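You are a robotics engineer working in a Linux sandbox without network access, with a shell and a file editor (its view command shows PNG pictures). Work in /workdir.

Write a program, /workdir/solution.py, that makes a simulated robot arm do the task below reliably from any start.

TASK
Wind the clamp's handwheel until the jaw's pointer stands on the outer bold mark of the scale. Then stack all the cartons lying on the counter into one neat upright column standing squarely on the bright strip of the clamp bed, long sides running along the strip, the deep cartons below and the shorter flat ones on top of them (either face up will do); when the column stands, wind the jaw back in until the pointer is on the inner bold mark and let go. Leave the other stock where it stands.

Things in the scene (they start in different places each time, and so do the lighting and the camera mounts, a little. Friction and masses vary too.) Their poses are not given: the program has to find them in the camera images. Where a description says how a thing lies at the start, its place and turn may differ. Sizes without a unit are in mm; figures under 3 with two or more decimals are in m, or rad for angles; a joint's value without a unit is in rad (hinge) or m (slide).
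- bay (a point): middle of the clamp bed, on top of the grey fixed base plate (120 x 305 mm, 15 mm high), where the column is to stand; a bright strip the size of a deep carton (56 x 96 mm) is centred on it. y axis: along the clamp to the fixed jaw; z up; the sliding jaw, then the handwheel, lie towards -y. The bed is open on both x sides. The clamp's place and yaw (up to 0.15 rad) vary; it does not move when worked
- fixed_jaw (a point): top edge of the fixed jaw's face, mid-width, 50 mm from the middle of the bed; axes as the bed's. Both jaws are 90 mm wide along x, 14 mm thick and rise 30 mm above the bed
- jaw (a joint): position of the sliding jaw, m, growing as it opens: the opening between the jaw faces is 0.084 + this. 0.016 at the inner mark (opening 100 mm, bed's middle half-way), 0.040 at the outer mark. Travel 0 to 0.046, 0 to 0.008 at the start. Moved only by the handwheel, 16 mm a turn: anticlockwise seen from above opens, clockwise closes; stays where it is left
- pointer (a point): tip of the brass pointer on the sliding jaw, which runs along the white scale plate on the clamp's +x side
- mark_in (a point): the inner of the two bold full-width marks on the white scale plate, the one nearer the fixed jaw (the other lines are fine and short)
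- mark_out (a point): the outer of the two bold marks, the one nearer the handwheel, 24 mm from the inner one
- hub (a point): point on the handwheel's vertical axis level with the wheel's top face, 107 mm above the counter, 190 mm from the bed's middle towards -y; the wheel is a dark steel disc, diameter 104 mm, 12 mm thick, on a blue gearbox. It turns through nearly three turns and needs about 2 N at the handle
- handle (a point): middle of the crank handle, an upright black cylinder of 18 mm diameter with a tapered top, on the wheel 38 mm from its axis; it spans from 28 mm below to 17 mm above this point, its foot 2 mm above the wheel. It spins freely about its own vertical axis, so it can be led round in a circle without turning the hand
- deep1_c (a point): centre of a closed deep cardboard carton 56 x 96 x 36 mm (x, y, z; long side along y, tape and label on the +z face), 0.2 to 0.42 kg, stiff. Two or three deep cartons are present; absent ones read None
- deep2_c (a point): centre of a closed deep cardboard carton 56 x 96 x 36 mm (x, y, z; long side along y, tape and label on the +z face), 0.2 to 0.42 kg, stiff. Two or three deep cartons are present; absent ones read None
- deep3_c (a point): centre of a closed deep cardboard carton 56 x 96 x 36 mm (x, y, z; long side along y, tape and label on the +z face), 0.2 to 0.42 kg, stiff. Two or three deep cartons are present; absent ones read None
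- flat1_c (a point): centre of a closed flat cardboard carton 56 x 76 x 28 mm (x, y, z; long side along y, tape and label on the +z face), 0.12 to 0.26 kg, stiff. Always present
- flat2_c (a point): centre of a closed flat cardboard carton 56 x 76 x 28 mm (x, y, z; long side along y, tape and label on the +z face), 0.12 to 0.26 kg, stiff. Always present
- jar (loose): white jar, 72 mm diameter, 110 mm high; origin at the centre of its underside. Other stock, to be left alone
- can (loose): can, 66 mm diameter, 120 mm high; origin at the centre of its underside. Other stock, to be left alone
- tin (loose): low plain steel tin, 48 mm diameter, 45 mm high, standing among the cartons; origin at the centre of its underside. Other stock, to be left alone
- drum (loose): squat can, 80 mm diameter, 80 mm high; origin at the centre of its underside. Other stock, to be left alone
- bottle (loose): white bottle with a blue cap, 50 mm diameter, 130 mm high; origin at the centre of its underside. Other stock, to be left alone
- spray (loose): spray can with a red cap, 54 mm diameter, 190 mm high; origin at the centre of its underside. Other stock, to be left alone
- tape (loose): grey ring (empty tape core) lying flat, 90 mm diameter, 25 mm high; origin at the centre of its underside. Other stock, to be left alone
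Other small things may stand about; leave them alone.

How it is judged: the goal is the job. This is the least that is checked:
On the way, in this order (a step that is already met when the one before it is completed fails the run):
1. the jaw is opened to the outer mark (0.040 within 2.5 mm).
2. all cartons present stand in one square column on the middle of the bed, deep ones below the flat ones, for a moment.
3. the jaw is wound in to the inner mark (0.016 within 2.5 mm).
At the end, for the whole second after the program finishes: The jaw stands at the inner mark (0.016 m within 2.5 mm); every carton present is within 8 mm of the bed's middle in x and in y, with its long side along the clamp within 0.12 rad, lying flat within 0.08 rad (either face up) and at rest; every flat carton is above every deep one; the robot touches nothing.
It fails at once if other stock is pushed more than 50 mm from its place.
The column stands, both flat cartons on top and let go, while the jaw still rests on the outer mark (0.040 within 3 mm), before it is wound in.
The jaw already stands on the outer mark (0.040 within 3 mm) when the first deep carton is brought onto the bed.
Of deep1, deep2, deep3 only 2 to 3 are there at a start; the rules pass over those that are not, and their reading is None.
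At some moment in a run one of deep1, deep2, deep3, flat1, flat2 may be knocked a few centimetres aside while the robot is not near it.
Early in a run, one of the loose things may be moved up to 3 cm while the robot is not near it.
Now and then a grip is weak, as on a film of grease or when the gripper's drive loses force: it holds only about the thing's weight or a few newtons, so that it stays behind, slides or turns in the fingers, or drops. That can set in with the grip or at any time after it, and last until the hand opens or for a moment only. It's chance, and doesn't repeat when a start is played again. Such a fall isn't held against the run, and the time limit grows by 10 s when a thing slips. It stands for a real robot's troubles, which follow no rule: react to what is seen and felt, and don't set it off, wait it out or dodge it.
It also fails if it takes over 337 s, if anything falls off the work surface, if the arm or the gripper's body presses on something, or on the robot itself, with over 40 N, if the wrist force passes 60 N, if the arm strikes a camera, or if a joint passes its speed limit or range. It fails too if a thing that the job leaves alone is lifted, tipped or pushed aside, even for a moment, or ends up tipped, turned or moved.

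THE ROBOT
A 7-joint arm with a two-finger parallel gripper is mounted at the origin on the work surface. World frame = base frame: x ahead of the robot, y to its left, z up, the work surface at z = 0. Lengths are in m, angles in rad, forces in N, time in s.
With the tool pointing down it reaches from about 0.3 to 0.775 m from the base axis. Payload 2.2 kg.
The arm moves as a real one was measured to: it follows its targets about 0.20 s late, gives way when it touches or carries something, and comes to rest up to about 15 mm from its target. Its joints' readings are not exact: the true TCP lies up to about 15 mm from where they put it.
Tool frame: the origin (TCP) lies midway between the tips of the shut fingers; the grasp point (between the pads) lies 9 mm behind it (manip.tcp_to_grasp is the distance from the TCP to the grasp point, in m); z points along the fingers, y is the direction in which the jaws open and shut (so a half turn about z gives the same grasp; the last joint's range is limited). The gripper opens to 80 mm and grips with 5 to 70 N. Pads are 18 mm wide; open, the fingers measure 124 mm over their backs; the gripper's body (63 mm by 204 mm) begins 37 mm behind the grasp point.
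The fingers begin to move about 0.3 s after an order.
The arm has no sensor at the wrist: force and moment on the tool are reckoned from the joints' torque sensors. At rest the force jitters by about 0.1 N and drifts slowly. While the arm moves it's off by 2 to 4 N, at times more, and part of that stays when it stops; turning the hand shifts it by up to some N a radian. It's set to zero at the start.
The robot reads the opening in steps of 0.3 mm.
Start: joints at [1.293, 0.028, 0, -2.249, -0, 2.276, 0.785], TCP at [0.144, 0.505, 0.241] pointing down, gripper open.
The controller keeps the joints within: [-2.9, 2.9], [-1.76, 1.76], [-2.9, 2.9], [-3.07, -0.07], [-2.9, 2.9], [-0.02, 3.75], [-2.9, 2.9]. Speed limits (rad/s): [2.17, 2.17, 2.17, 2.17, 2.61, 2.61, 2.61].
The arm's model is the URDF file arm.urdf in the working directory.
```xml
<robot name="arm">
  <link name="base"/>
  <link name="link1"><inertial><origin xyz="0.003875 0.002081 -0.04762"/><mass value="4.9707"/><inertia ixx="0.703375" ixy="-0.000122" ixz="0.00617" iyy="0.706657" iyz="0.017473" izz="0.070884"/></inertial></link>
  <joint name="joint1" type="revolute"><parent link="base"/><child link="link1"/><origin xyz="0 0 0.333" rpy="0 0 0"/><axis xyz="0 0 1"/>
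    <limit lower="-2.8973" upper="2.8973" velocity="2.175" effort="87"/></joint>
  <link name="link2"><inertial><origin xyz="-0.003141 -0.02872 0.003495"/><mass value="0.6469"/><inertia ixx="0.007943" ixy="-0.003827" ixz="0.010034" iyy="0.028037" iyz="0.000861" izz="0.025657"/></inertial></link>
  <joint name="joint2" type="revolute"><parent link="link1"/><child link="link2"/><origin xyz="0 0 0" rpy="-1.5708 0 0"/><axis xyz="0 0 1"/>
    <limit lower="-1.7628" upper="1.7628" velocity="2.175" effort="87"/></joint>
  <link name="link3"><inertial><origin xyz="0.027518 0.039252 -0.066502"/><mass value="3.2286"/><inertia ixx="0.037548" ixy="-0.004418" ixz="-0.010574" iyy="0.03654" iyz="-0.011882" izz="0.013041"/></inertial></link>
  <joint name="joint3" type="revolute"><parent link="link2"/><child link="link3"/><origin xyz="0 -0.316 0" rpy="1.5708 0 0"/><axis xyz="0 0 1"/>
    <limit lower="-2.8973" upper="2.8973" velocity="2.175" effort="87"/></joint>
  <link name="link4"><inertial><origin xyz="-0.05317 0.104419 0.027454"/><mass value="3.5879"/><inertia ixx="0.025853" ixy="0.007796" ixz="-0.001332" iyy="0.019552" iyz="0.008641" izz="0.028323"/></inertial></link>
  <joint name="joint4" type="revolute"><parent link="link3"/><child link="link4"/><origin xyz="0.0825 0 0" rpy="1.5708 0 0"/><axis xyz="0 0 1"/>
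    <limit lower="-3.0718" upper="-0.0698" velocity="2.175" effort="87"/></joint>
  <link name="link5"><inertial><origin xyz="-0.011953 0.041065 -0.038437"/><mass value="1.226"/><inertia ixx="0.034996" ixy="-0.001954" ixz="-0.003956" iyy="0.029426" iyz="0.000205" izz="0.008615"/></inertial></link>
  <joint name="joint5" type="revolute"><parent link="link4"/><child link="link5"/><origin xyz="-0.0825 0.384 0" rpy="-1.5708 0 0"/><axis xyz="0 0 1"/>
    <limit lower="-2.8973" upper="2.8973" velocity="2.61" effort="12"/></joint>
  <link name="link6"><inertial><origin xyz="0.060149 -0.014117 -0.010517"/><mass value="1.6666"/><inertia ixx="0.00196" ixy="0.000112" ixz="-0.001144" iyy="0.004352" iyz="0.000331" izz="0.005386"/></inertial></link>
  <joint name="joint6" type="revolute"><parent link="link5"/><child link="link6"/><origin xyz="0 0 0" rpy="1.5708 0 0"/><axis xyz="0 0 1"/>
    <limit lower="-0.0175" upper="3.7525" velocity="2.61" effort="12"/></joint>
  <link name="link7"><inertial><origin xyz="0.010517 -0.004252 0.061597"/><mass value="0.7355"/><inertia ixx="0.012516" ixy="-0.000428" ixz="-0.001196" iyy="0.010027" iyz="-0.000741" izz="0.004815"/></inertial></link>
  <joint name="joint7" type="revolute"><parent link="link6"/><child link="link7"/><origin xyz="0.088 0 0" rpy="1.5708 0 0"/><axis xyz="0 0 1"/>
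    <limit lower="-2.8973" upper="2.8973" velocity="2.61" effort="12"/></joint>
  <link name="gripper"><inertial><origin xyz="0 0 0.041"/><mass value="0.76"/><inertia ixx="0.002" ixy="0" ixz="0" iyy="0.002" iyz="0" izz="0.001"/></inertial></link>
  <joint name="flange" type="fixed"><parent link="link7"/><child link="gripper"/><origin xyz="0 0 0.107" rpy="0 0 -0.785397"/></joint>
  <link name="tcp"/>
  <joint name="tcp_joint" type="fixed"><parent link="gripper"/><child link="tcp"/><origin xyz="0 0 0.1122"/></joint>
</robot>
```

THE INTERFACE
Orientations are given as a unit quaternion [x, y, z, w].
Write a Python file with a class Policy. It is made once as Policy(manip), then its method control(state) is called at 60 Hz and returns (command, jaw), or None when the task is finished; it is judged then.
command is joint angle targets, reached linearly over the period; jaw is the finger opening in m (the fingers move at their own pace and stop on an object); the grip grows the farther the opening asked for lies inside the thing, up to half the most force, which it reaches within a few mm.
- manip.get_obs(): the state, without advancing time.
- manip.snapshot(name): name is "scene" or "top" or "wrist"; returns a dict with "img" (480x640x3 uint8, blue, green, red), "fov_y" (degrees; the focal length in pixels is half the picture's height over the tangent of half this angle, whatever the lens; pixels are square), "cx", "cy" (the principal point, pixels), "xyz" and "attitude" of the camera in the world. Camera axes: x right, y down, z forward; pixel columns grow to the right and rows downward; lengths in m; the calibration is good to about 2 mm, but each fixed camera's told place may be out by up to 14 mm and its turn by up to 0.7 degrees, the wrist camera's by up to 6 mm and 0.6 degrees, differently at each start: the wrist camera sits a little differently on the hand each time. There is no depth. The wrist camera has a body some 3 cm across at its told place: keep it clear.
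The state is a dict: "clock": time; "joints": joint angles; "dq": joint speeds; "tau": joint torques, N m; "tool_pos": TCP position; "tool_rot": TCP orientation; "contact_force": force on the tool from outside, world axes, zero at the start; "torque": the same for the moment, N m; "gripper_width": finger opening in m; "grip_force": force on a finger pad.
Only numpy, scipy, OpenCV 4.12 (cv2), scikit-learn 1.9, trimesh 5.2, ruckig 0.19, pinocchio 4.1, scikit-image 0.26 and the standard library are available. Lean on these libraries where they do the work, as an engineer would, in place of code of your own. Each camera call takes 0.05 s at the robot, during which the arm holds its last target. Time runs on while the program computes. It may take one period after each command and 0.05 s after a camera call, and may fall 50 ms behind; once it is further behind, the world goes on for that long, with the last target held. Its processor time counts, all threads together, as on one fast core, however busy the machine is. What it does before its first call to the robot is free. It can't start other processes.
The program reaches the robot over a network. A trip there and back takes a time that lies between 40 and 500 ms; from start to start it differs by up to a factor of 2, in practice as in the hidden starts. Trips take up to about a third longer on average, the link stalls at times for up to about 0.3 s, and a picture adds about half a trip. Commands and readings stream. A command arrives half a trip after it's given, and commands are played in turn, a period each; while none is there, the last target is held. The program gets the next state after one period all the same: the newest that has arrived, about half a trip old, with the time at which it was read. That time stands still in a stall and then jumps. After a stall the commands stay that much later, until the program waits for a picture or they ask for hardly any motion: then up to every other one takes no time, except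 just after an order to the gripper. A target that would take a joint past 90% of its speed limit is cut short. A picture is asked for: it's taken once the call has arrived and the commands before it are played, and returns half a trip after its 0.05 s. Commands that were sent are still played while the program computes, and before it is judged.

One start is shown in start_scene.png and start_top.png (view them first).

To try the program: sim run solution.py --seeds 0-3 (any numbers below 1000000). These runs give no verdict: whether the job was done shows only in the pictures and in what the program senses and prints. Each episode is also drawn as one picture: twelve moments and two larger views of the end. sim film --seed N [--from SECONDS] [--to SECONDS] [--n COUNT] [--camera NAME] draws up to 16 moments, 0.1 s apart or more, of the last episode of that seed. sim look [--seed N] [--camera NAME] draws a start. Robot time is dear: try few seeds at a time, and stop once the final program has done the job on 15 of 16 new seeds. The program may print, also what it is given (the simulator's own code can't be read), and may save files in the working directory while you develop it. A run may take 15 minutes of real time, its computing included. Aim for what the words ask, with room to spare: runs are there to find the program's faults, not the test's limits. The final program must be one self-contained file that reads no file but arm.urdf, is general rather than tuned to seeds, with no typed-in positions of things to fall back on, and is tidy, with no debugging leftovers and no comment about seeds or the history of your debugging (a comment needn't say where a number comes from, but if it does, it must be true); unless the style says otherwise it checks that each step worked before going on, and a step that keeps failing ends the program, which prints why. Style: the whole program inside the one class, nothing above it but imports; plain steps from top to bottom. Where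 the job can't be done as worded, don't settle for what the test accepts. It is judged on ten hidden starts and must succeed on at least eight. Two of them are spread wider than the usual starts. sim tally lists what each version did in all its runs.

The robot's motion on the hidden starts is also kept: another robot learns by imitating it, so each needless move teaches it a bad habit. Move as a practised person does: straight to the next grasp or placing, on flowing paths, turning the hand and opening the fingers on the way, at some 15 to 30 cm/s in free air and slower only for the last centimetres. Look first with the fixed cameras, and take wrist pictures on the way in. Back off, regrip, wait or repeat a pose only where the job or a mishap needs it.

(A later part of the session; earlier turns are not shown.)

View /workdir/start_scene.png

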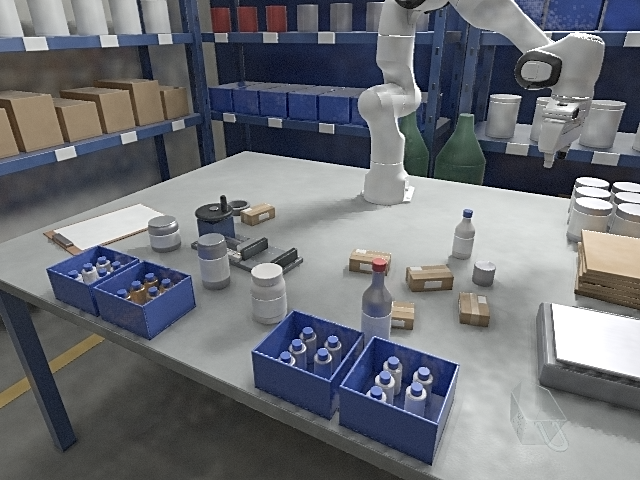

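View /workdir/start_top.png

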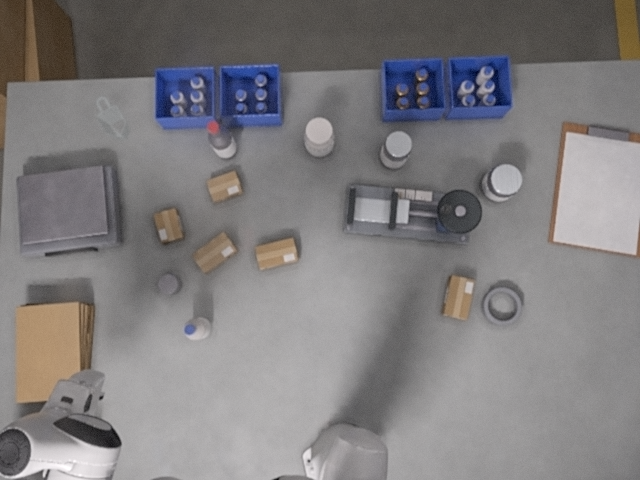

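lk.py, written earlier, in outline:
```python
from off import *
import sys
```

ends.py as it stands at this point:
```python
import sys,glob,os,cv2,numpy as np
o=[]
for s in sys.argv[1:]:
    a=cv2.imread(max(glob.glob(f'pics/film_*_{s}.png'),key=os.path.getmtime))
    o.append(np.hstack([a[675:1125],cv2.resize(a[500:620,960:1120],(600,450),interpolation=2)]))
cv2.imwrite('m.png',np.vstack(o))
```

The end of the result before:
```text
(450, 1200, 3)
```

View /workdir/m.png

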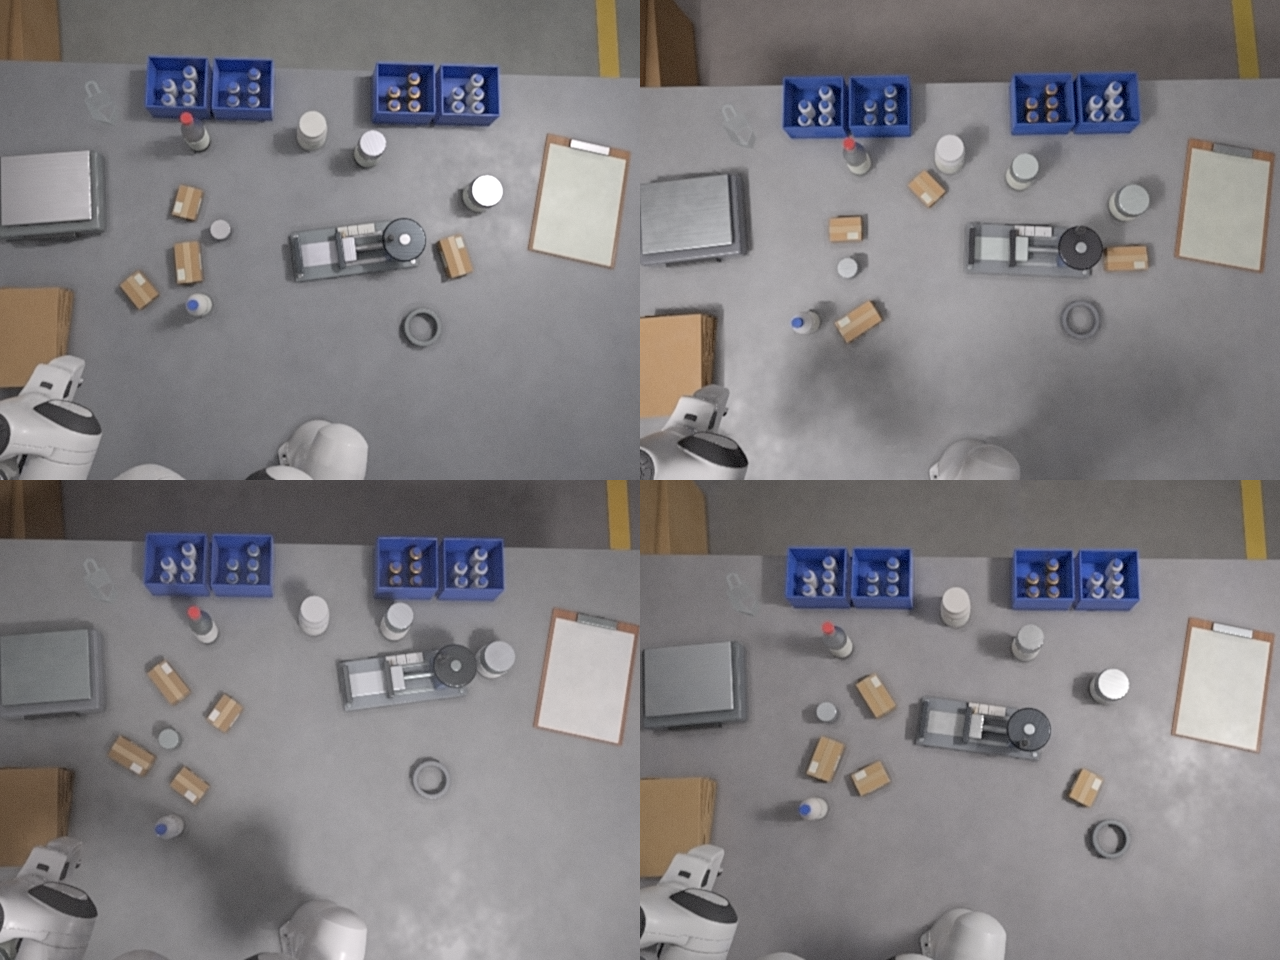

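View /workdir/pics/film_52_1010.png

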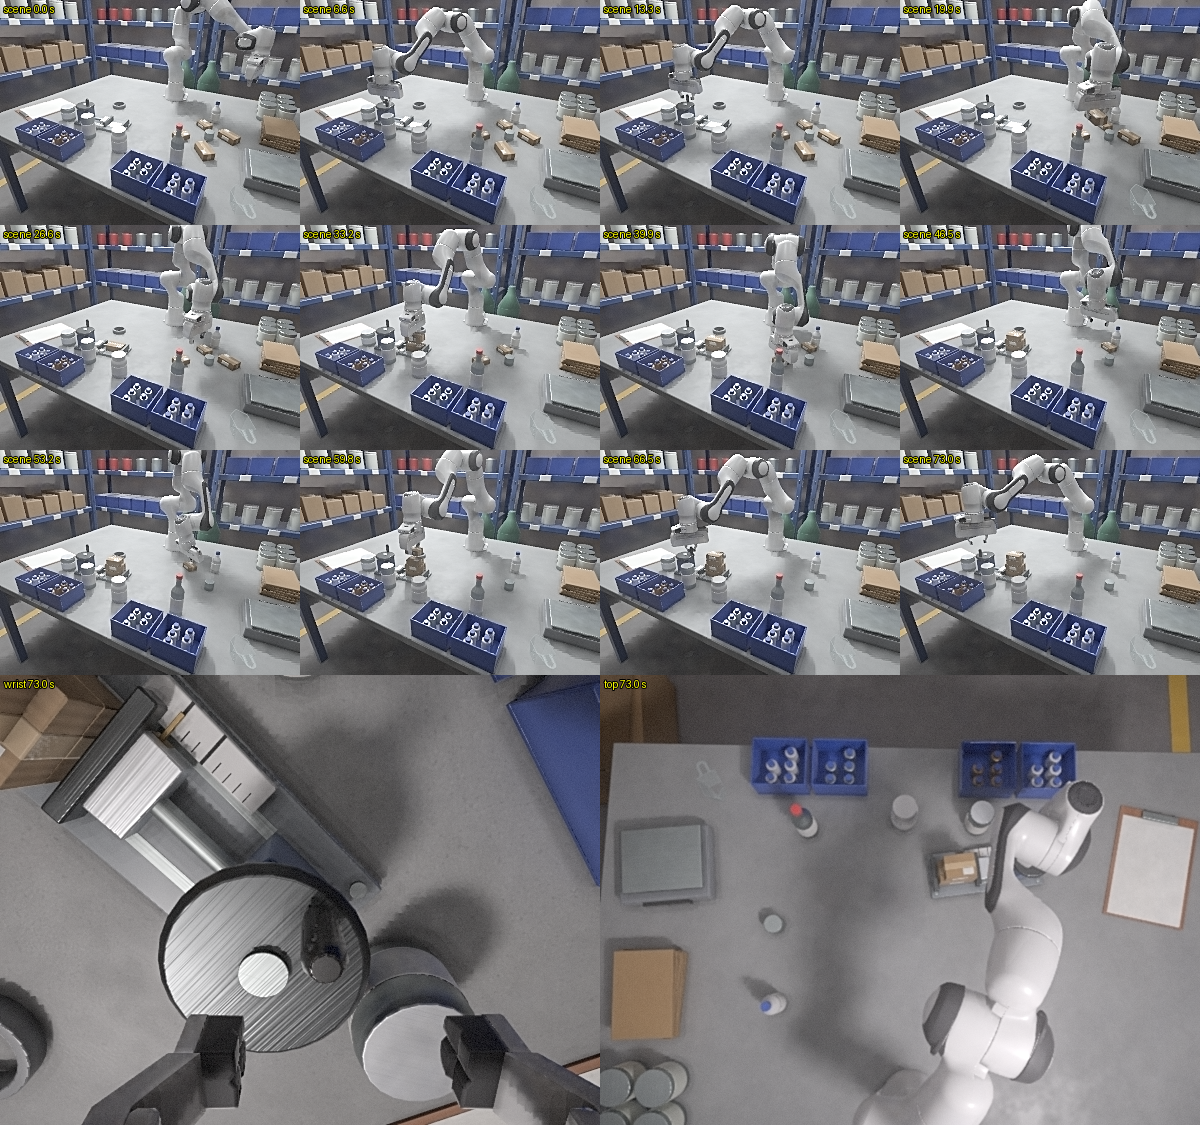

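```bash
cd /workdir && export OMP_NUM_THREADS=1; cat > sh.py <<'E'
from lk import *
import subprocess
def film(s,a,b):
    f=subprocess.run(f'sim film --seed {s} --from {a} --to {b} --n 2 --camera top'.split(),capture_output=True,text=True).stdout.split()[-1]; im=cv2.imread(f); return im[:,:600],im[:,600:]
for arg in sys.argv[1:]:
    s,t0,t1=arg.split(':'); p,d=start(s); A,B=film(s,t0,t1); out=[]
    for t,n in zip(p.stock,'spray bottle tape drum jc jc tin'.split()):
        u=(p.project(p.first_top,p.camera(p.first_top).inverse(),np.r_[t.xy,t.kind[3]])*600/640).astype(int); r=int(t.kind[2]*420)+4
        g=lambda im,m:cv2.resize(cv2.GaussianBlur(im,(0,0),.7)[u[1]-r-m:u[1]+r+m,u[0]-r-m:u[0]+r+m],None,fx=8,fy=8,interpolation=2)
        _,v,_,loc=cv2.minMaxLoc(cv2.matchTemplate(g(B,16),g(A,0),cv2.TM_CCOEFF_NORMED)); out.append('%s(%.2f) %.1f,%.1f'%(n,v,-(loc[1]-128)/8*2.45,-(loc[0]-128)/8*2.45) if v>.8 else n+' hidden')
    print(arg,' | '.join(out))
E
python sh.py 1008:0:62 1009:0:71 1010:0:73 1011:0:67.5 1010:0:53 1009:0:45
```

```text
1008:0:62 spray(1.00) 0.0,0.0 | bottle(0.98) 0.3,0.6 | tape hidden | drum(0.97) 0.0,-0.3 | jc(1.00) 0.0,0.0 | jc(1.00) 0.0,0.0 | tin hidden
1009:0:71 spray(1.00) 0.0,0.0 | bottle(0.93) 0.0,0.0 | tape hidden | drum hidden | jc(1.00) 0.0,0.0 | jc(1.00) 0.0,0.0 | tin(0.98) 0.0,0.0
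1010:0:73 spray(1.00) -0.3,0.0 | bottle(0.83) -1.2,1.5 | tape hidden | drum hidden | jc(0.94) -0.6,0.3 | jc(0.98) 0.0,0.3 | tin(0.89) 0.3,-0.3
1011:0:67.5 spray(1.00) 0.0,0.0 | bottle(0.99) 0.6,1.2 | tape(0.99) 0.0,0.3 | drum(0.95) -0.3,-1.2 | jc(1.00) 0.0,0.0 | jc(1.00) 0.0,0.0 | tin(0.97) -0.6,1.5
1010:0:53 spray(1.00) 0.0,0.0 | bottle(0.83) -0.3,0.0 | tape(1.00) 0.0,0.0 | drum(1.00) 0.0,0.0 | jc(1.00) 0.0,0.0 | jc(1.00) 0.0,0.0 | tin hidden
1009:0:45 spray(1.00) 0.0,0.0 | bottle(0.94) 0.0,0.0 | tape(0.95) 0.3,-0.3 | drum(0.84) 0.9,-0.3 | jc(1.00) 0.0,0.0 | jc(1.00) 0.0,0.0 | tin(0.98) 0.0,0.0
```

```bash
cd /workdir && export OMP_NUM_THREADS=1; python sh.py 1008:10:60 1009:10:69 1010:10:70 1011:10:65;  cp $(sim film --seed 1011 --from 14 --to 54 --n 16 --camera wrist | sed 's/picture: //') a.png; cp $(sim film --seed 1010 --from 46 --to 57 --n 16 --camera wrist | sed 's/picture: //') b.png; python -c "
import cv2,numpy as np; cv2.imwrite('m0.png',np.vstack([cv2.imread('a.png'),cv2.imread('b.png')]))"
```

View /workdir/m0.png

```text
1008:10:60 spray(1.00) 0.0,0.0 | bottle(0.99) 0.3,0.3 | tape(1.00) 37.1,36.8 | drum(1.00) 0.0,0.0 | jc(1.00) 0.0,0.0 | jc(1.00) 0.0,0.0 | tin hidden
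1009:10:69 spray(1.00) 0.0,0.0 | bottle(0.97) 0.0,0.0 | tape(0.90) 39.2,33.4 | drum hidden | jc(1.00) 0.0,0.0 | jc(1.00) 0.0,0.0 | tin(0.98) 0.0,0.0
1010:10:70 spray(1.00) -0.3,0.0 | bottle(0.99) -0.3,0.0 | tape hidden | drum hidden | jc(0.99) 0.0,0.0 | jc(0.98) 0.0,0.3 | tin(0.93) 0.0,0.0
1011:10:65 spray(1.00) 0.0,0.0 | bottle(0.99) -0.3,-0.3 | tape(1.00) 0.0,0.0 | drum(1.00) 0.0,0.0 | jc(1.00) 0.0,0.0 | jc(1.00) 0.0,0.0 | tin(0.88) 0.3,-0.3
```

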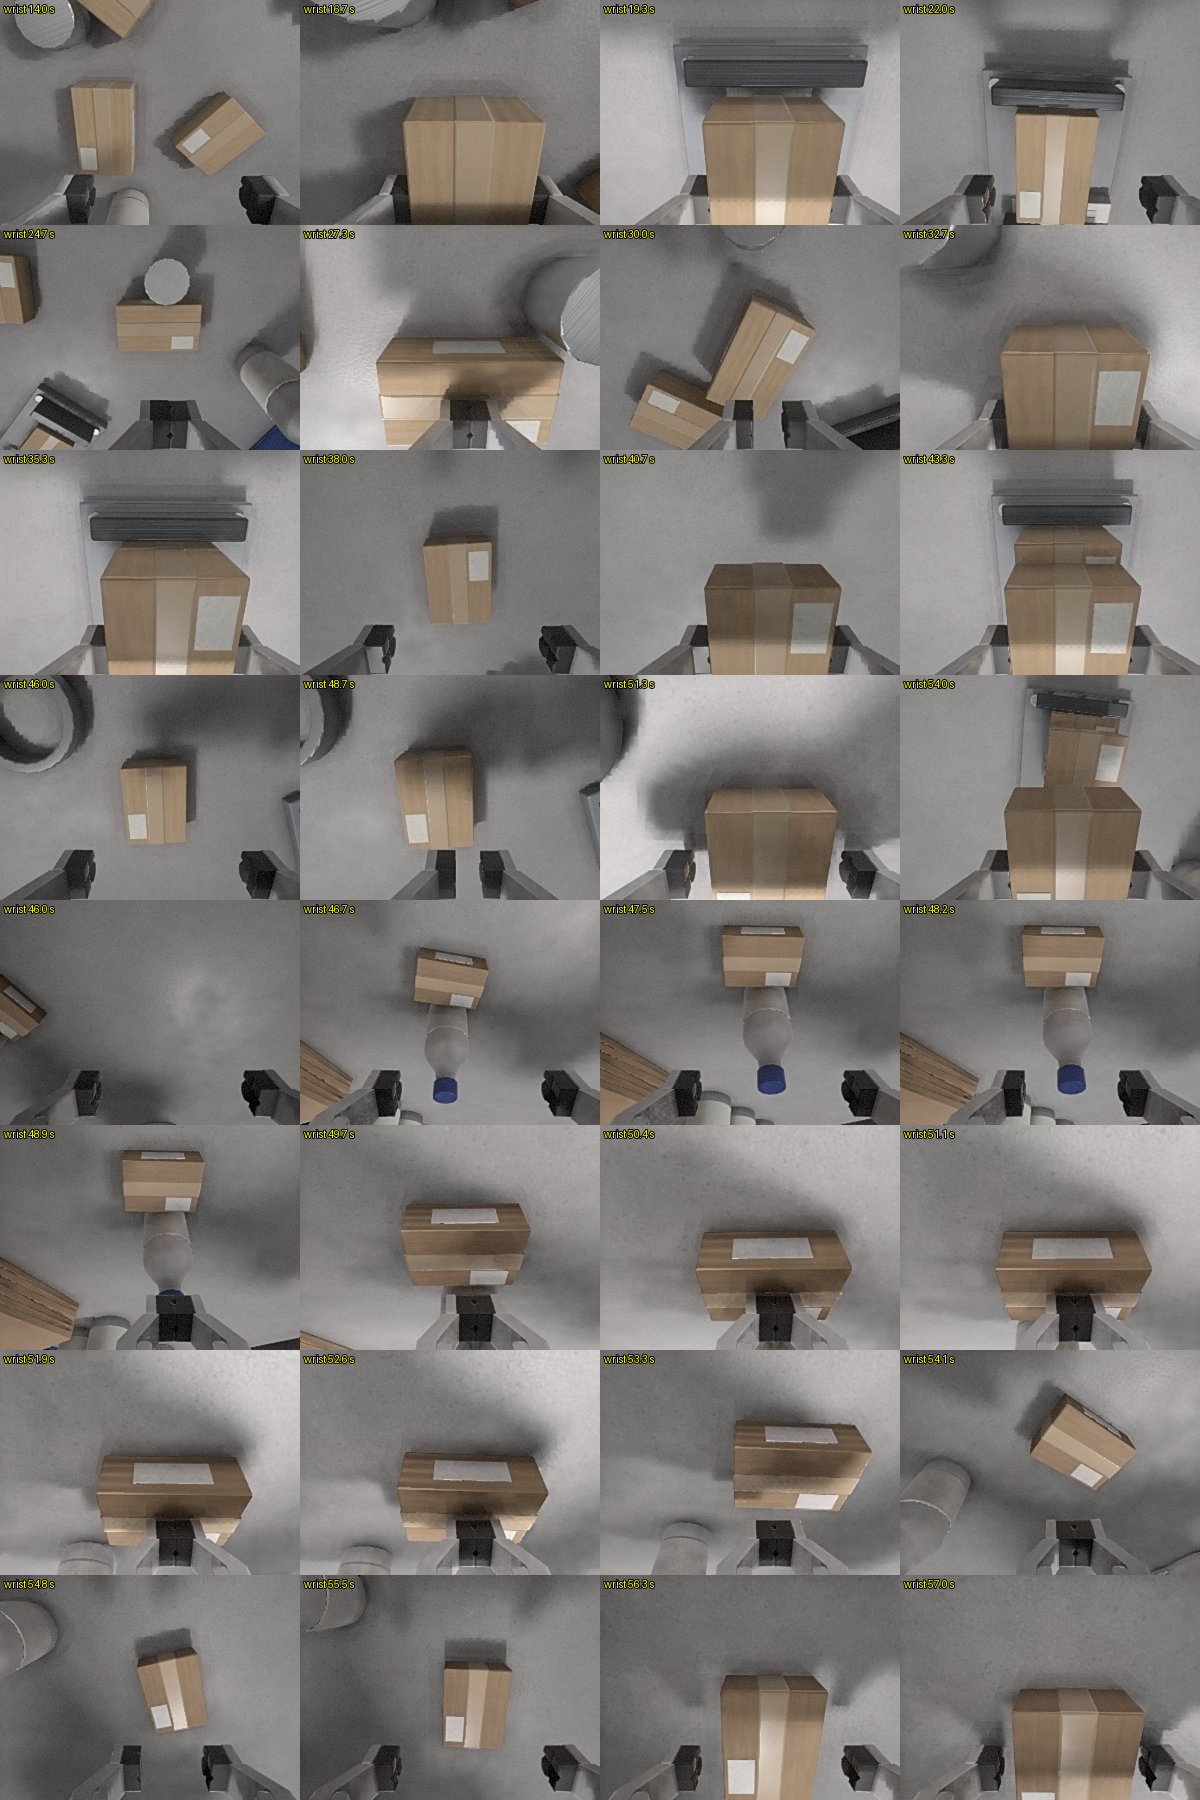

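```bash
cd /workdir && export OMP_NUM_THREADS=1; python - <<'E'
import subprocess,cv2,numpy as np
def film(s,a,b):
    f=subprocess.run(f'sim film --seed {s} --from {a} --to {b} --n 2 --camera top'.split(),capture_output=True,text=True).stdout.split()[-1]; im=cv2.imread(f); return [(a,im[:,:600]),(b,im[:,600:])]
rows=[]
for s,(x,y),ts in [(1011,(174,218),[(0,10),(19,21),(35,65)]),(1008,(206,215),[(0,10),(20,30),(52,60)])]:
    o=[]
    for a,b in ts:
        for t,im in film(s,a,b):
            c=cv2.resize(im[y-25:y+25,x-20:x+30],(300,300),interpolation=2); cv2.circle(c,(123,153),62,(0,255,0)); cv2.putText(c,f'{s} {t}s',(5,20),0,.6,(0,255,255)); o.append(c)
    rows.append(np.hstack(o))
cv2.imwrite('m.png',np.vstack(rows))
E
python sh.py 1011:0:10 1011:10:20 1011:20:35
```

View /workdir/m.png

```text
1011:0:10 spray(1.00) 0.0,0.0 | bottle(0.97) -1.8,16.8 | tape(1.00) 0.0,0.0 | drum(1.00) 0.0,0.0 | jc(1.00) 0.0,0.0 | jc(1.00) 0.0,0.0 | tin(0.88) -1.5,2.5
1011:10:20 spray(1.00) 0.0,0.0 | bottle(0.99) 0.0,0.3 | tape(0.99) 0.0,-0.3 | drum(1.00) 0.0,0.0 | jc(1.00) 0.0,0.0 | jc(1.00) 0.0,0.0 | tin(0.97) 0.0,-0.3
1011:20:35 spray(1.00) 0.0,0.0 | bottle(0.97) 0.9,-0.6 | tape(1.00) 0.0,0.0 | drum(1.00) 0.0,0.0 | jc(1.00) 0.0,0.0 | jc(1.00) 0.0,0.0 | tin(0.82) -0.3,-0.6
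```

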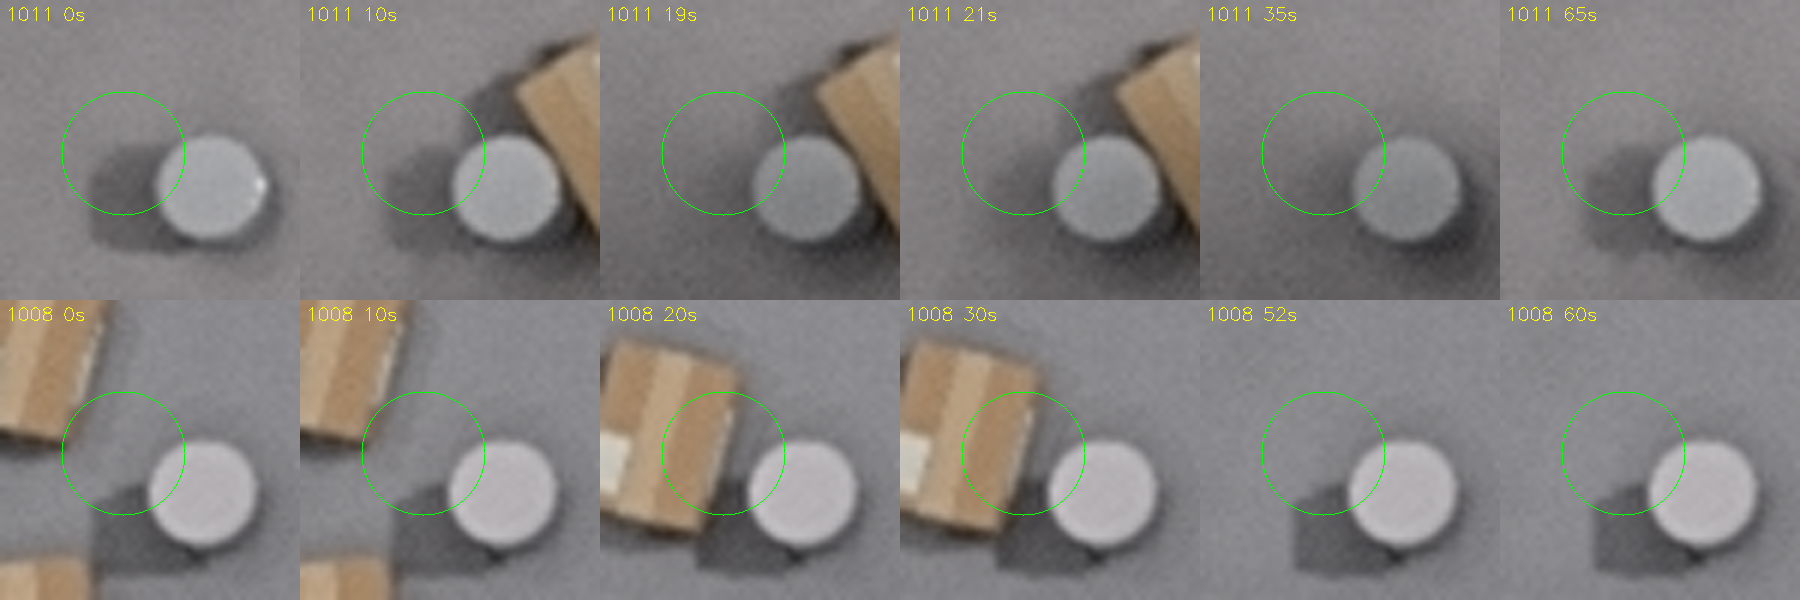

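```bash
cd /workdir && sim run solution.py --seeds 1012-1015 | tee -a v.txt; sim tally | tail -1; python ends.py 1012 1013 1014 1015
```

View /workdir/m.png

```text
seed 1012: ran (93.79 s, 0.57 s of it while the program computed)
  peaks (forces smoothed over 0.04 s; joint_speed as a share of its limit): {'wrist_N': 12.13, 'joint_speed': 0.87}
  printed:
    The column is no longer square; going back to the top carton.
    The knock may have moved the carton below as well; going back to the top carton.
    A carton can't be gripped as it lies; shifting it with the fingertips.
    Done: 5 cartons stacked, jaw at 16.2 mm.
seed 1013: ran (114.24 s, 1.2 s of it while the program computed)
  peaks (forces smoothed over 0.04 s; joint_speed as a share of its limit): {'wrist_N': 16.17, 'joint_speed': 0.62}
  printed:
    A carton can't be gripped as it lies; shifting it with the fingertips.
    A carton slipped out of the fingers.
    The column is no longer square; going back to the top carton.
    The knock may have moved the carton below as well; going back to the top carton.
    A carton can't be gripped as it lies; shifting it with the fingertips.
    Done: 4 cartons stacked, jaw at 16.3 mm.
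seed 1014: ran (70.91 s, 0.46 s of it while the program computed)
  peaks (forces smoothed over 0.04 s; joint_speed as a share of its limit): {'wrist_N': 13.95, 'joint_speed': 0.61}
  printed:
    Done: 5 cartons stacked, jaw at 15.7 mm.
seed 1015: ran (76.78 s, 0.5 s of it while the program computed)
  peaks (forces smoothed over 0.04 s; joint_speed as a share of its limit): {'wrist_N': 12.02, 'joint_speed': 0.65}
  printed:
    A carton slipped out of the fingers.
    Done: 5 cartons stacked, jaw at 16.2 mm.
seed 1012 drawn, picture: /workdir/pics/film_56_1012.png
seed 1013 drawn, picture: /workdir/pics/film_56_1013.png
seed 1014 drawn, picture: /workdir/pics/film_56_1014.png
seed 1015 drawn, picture: /workdir/pics/film_56_1015.png
4 run
version 15, solution.py as it stands: 12 runs, on seeds 1004-1015; peak wrist force 19 N, highest fall 12 mm, largest shift of a thing to be left alone 2 mm
```

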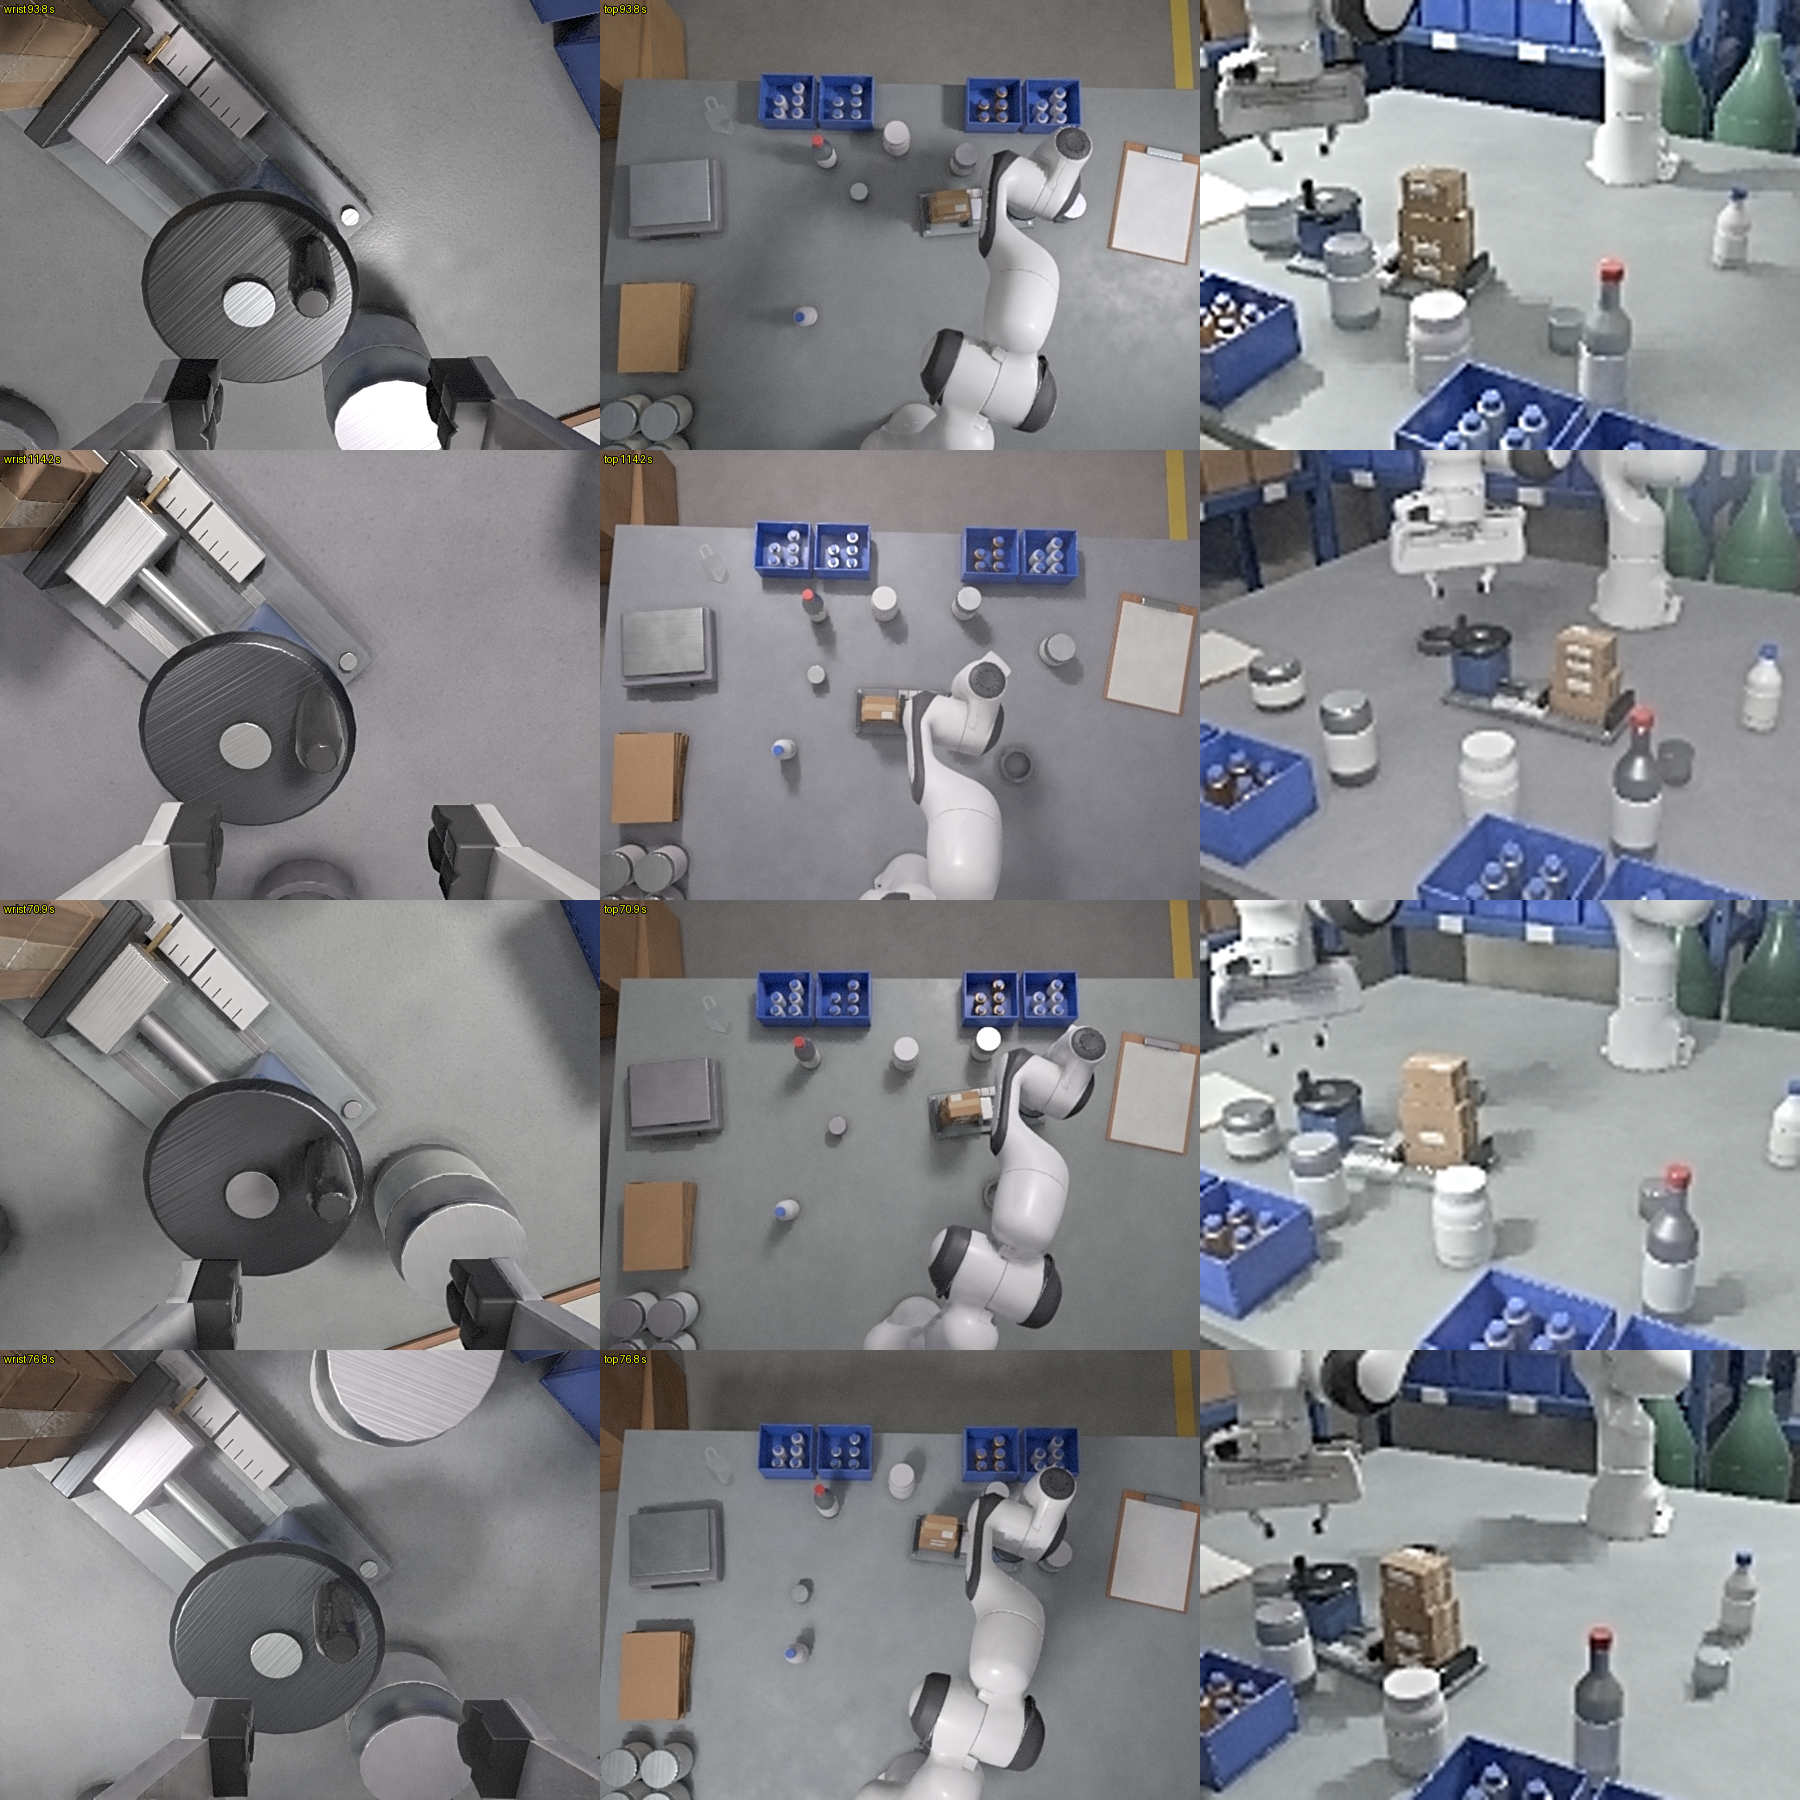

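```bash
cd /workdir && sim tally | tail -1; grep -q "seed 1016" v.txt || sim run solution.py --seeds 1016-1019 | tee -a v.txt; sim tally | tail -1; python ends.py 1016 1017 1018 1019; python -c "
import cv2; cv2.imwrite('m.jpg',cv2.resize(cv2.imread('m.png'),(1300,1300),interpolation=3),[1,85])"
```

View /workdir/m.jpg

```text
version 15, solution.py as it stands: 12 runs, on seeds 1004-1015; peak wrist force 19 N, highest fall 12 mm, largest shift of a thing to be left alone 2 mm
seed 1016: ran (54.88 s, 0.45 s of it while the program computed)
  peaks (forces smoothed over 0.04 s; joint_speed as a share of its limit): {'wrist_N': 9.87, 'joint_speed': 0.56}
  printed:
    Done: 4 cartons stacked, jaw at 15.7 mm.
seed 1017: ran (69.68 s, 0.43 s of it while the program computed)
  peaks (forces smoothed over 0.04 s; joint_speed as a share of its limit): {'wrist_N': 11.87, 'joint_speed': 0.56}
  printed:
    Done: 5 cartons stacked, jaw at 16.5 mm.
seed 1018: ran (66.78 s, 0.41 s of it while the program computed)
  peaks (forces smoothed over 0.04 s; joint_speed as a share of its limit): {'wrist_N': 10.38, 'joint_speed': 0.58}
  printed:
    Done: 5 cartons stacked, jaw at 16.3 mm.
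seed 1019: ran (118.0 s, 0.77 s of it while the program computed)
  peaks (forces smoothed over 0.04 s; joint_speed as a share of its limit): {'wrist_N': 10.67, 'joint_speed': 0.67}
  printed:
    The column is no longer square; going back to the top carton.
    The knock may have moved the carton below as well; going back to the top carton.
    The knock may have moved the carton below as well; going back to the top carton.
    A carton slipped out of the fingers.
    A carton can't be gripped as it lies; shifting it with the fingertips.
    Done: 4 cartons stacked, jaw at 16.2 mm.
seed 1016 drawn, picture: /workdir/pics/film_60_1016.png
seed 1017 drawn, picture: /workdir/pics/film_60_1017.png
seed 1018 drawn, picture: /workdir/pics/film_60_1018.png
seed 1019 drawn, picture: /workdir/pics/film_60_1019.png
4 run
version 15, solution.py as it stands: 16 runs, on seeds 1004-1019; peak wrist force 19 N, highest fall 12 mm, largest shift of a thing to be left alone 2 mm
```

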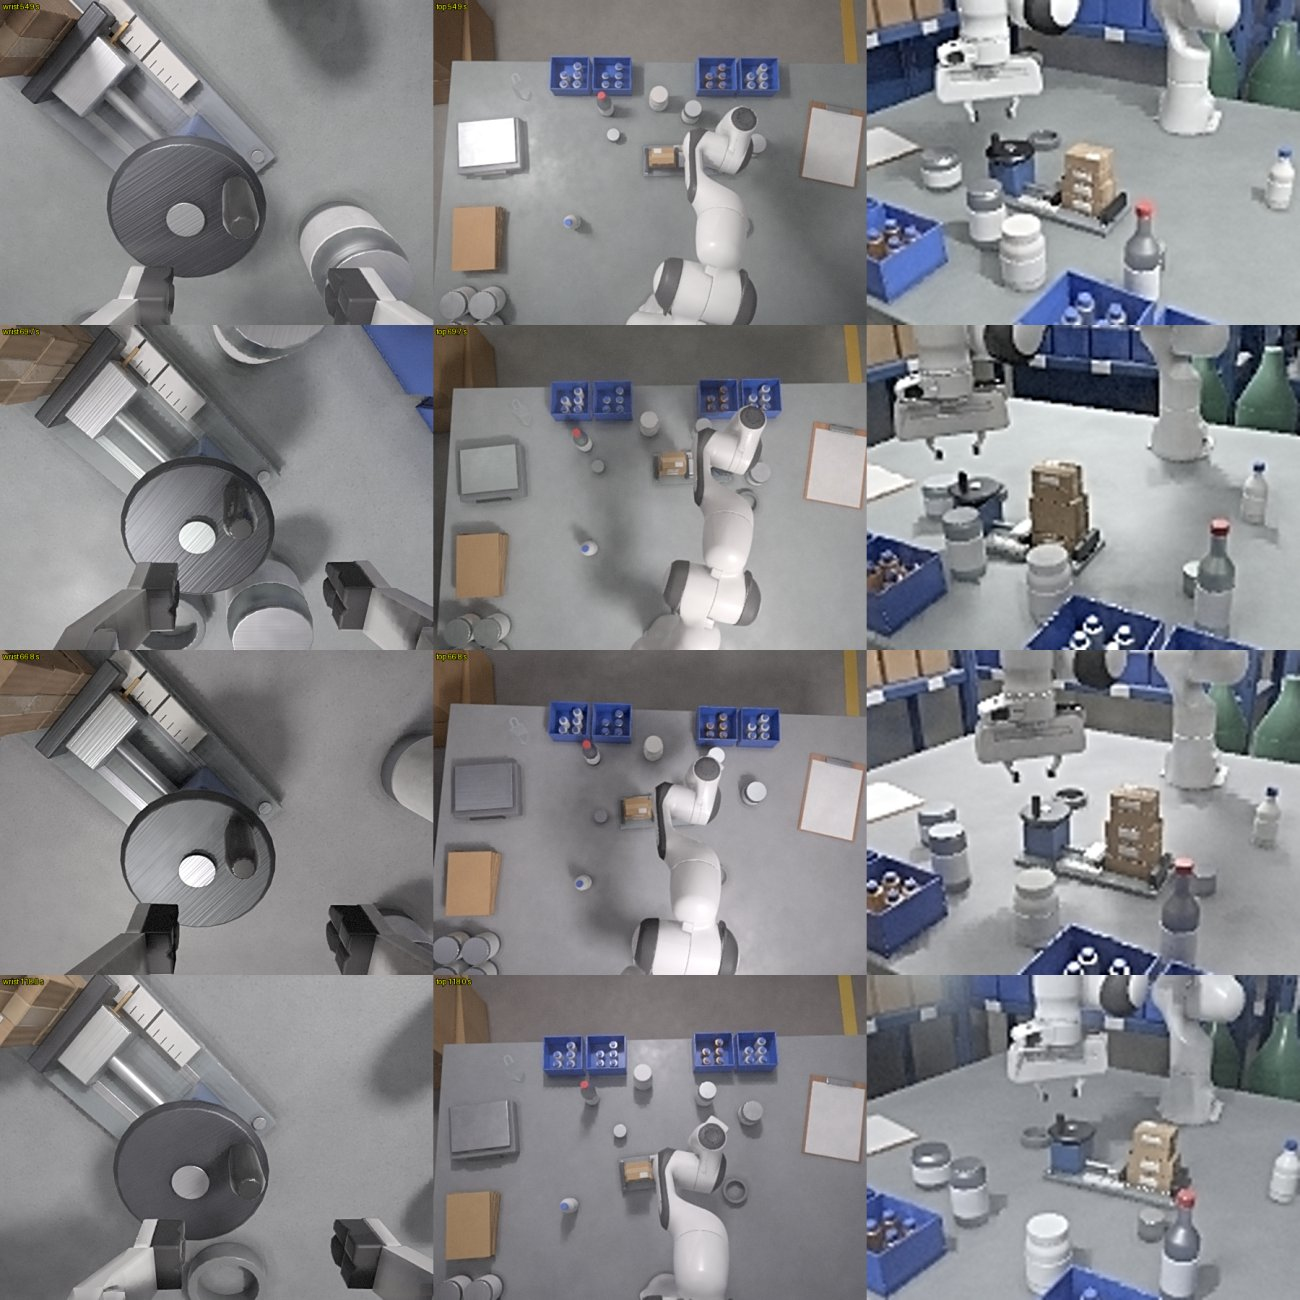

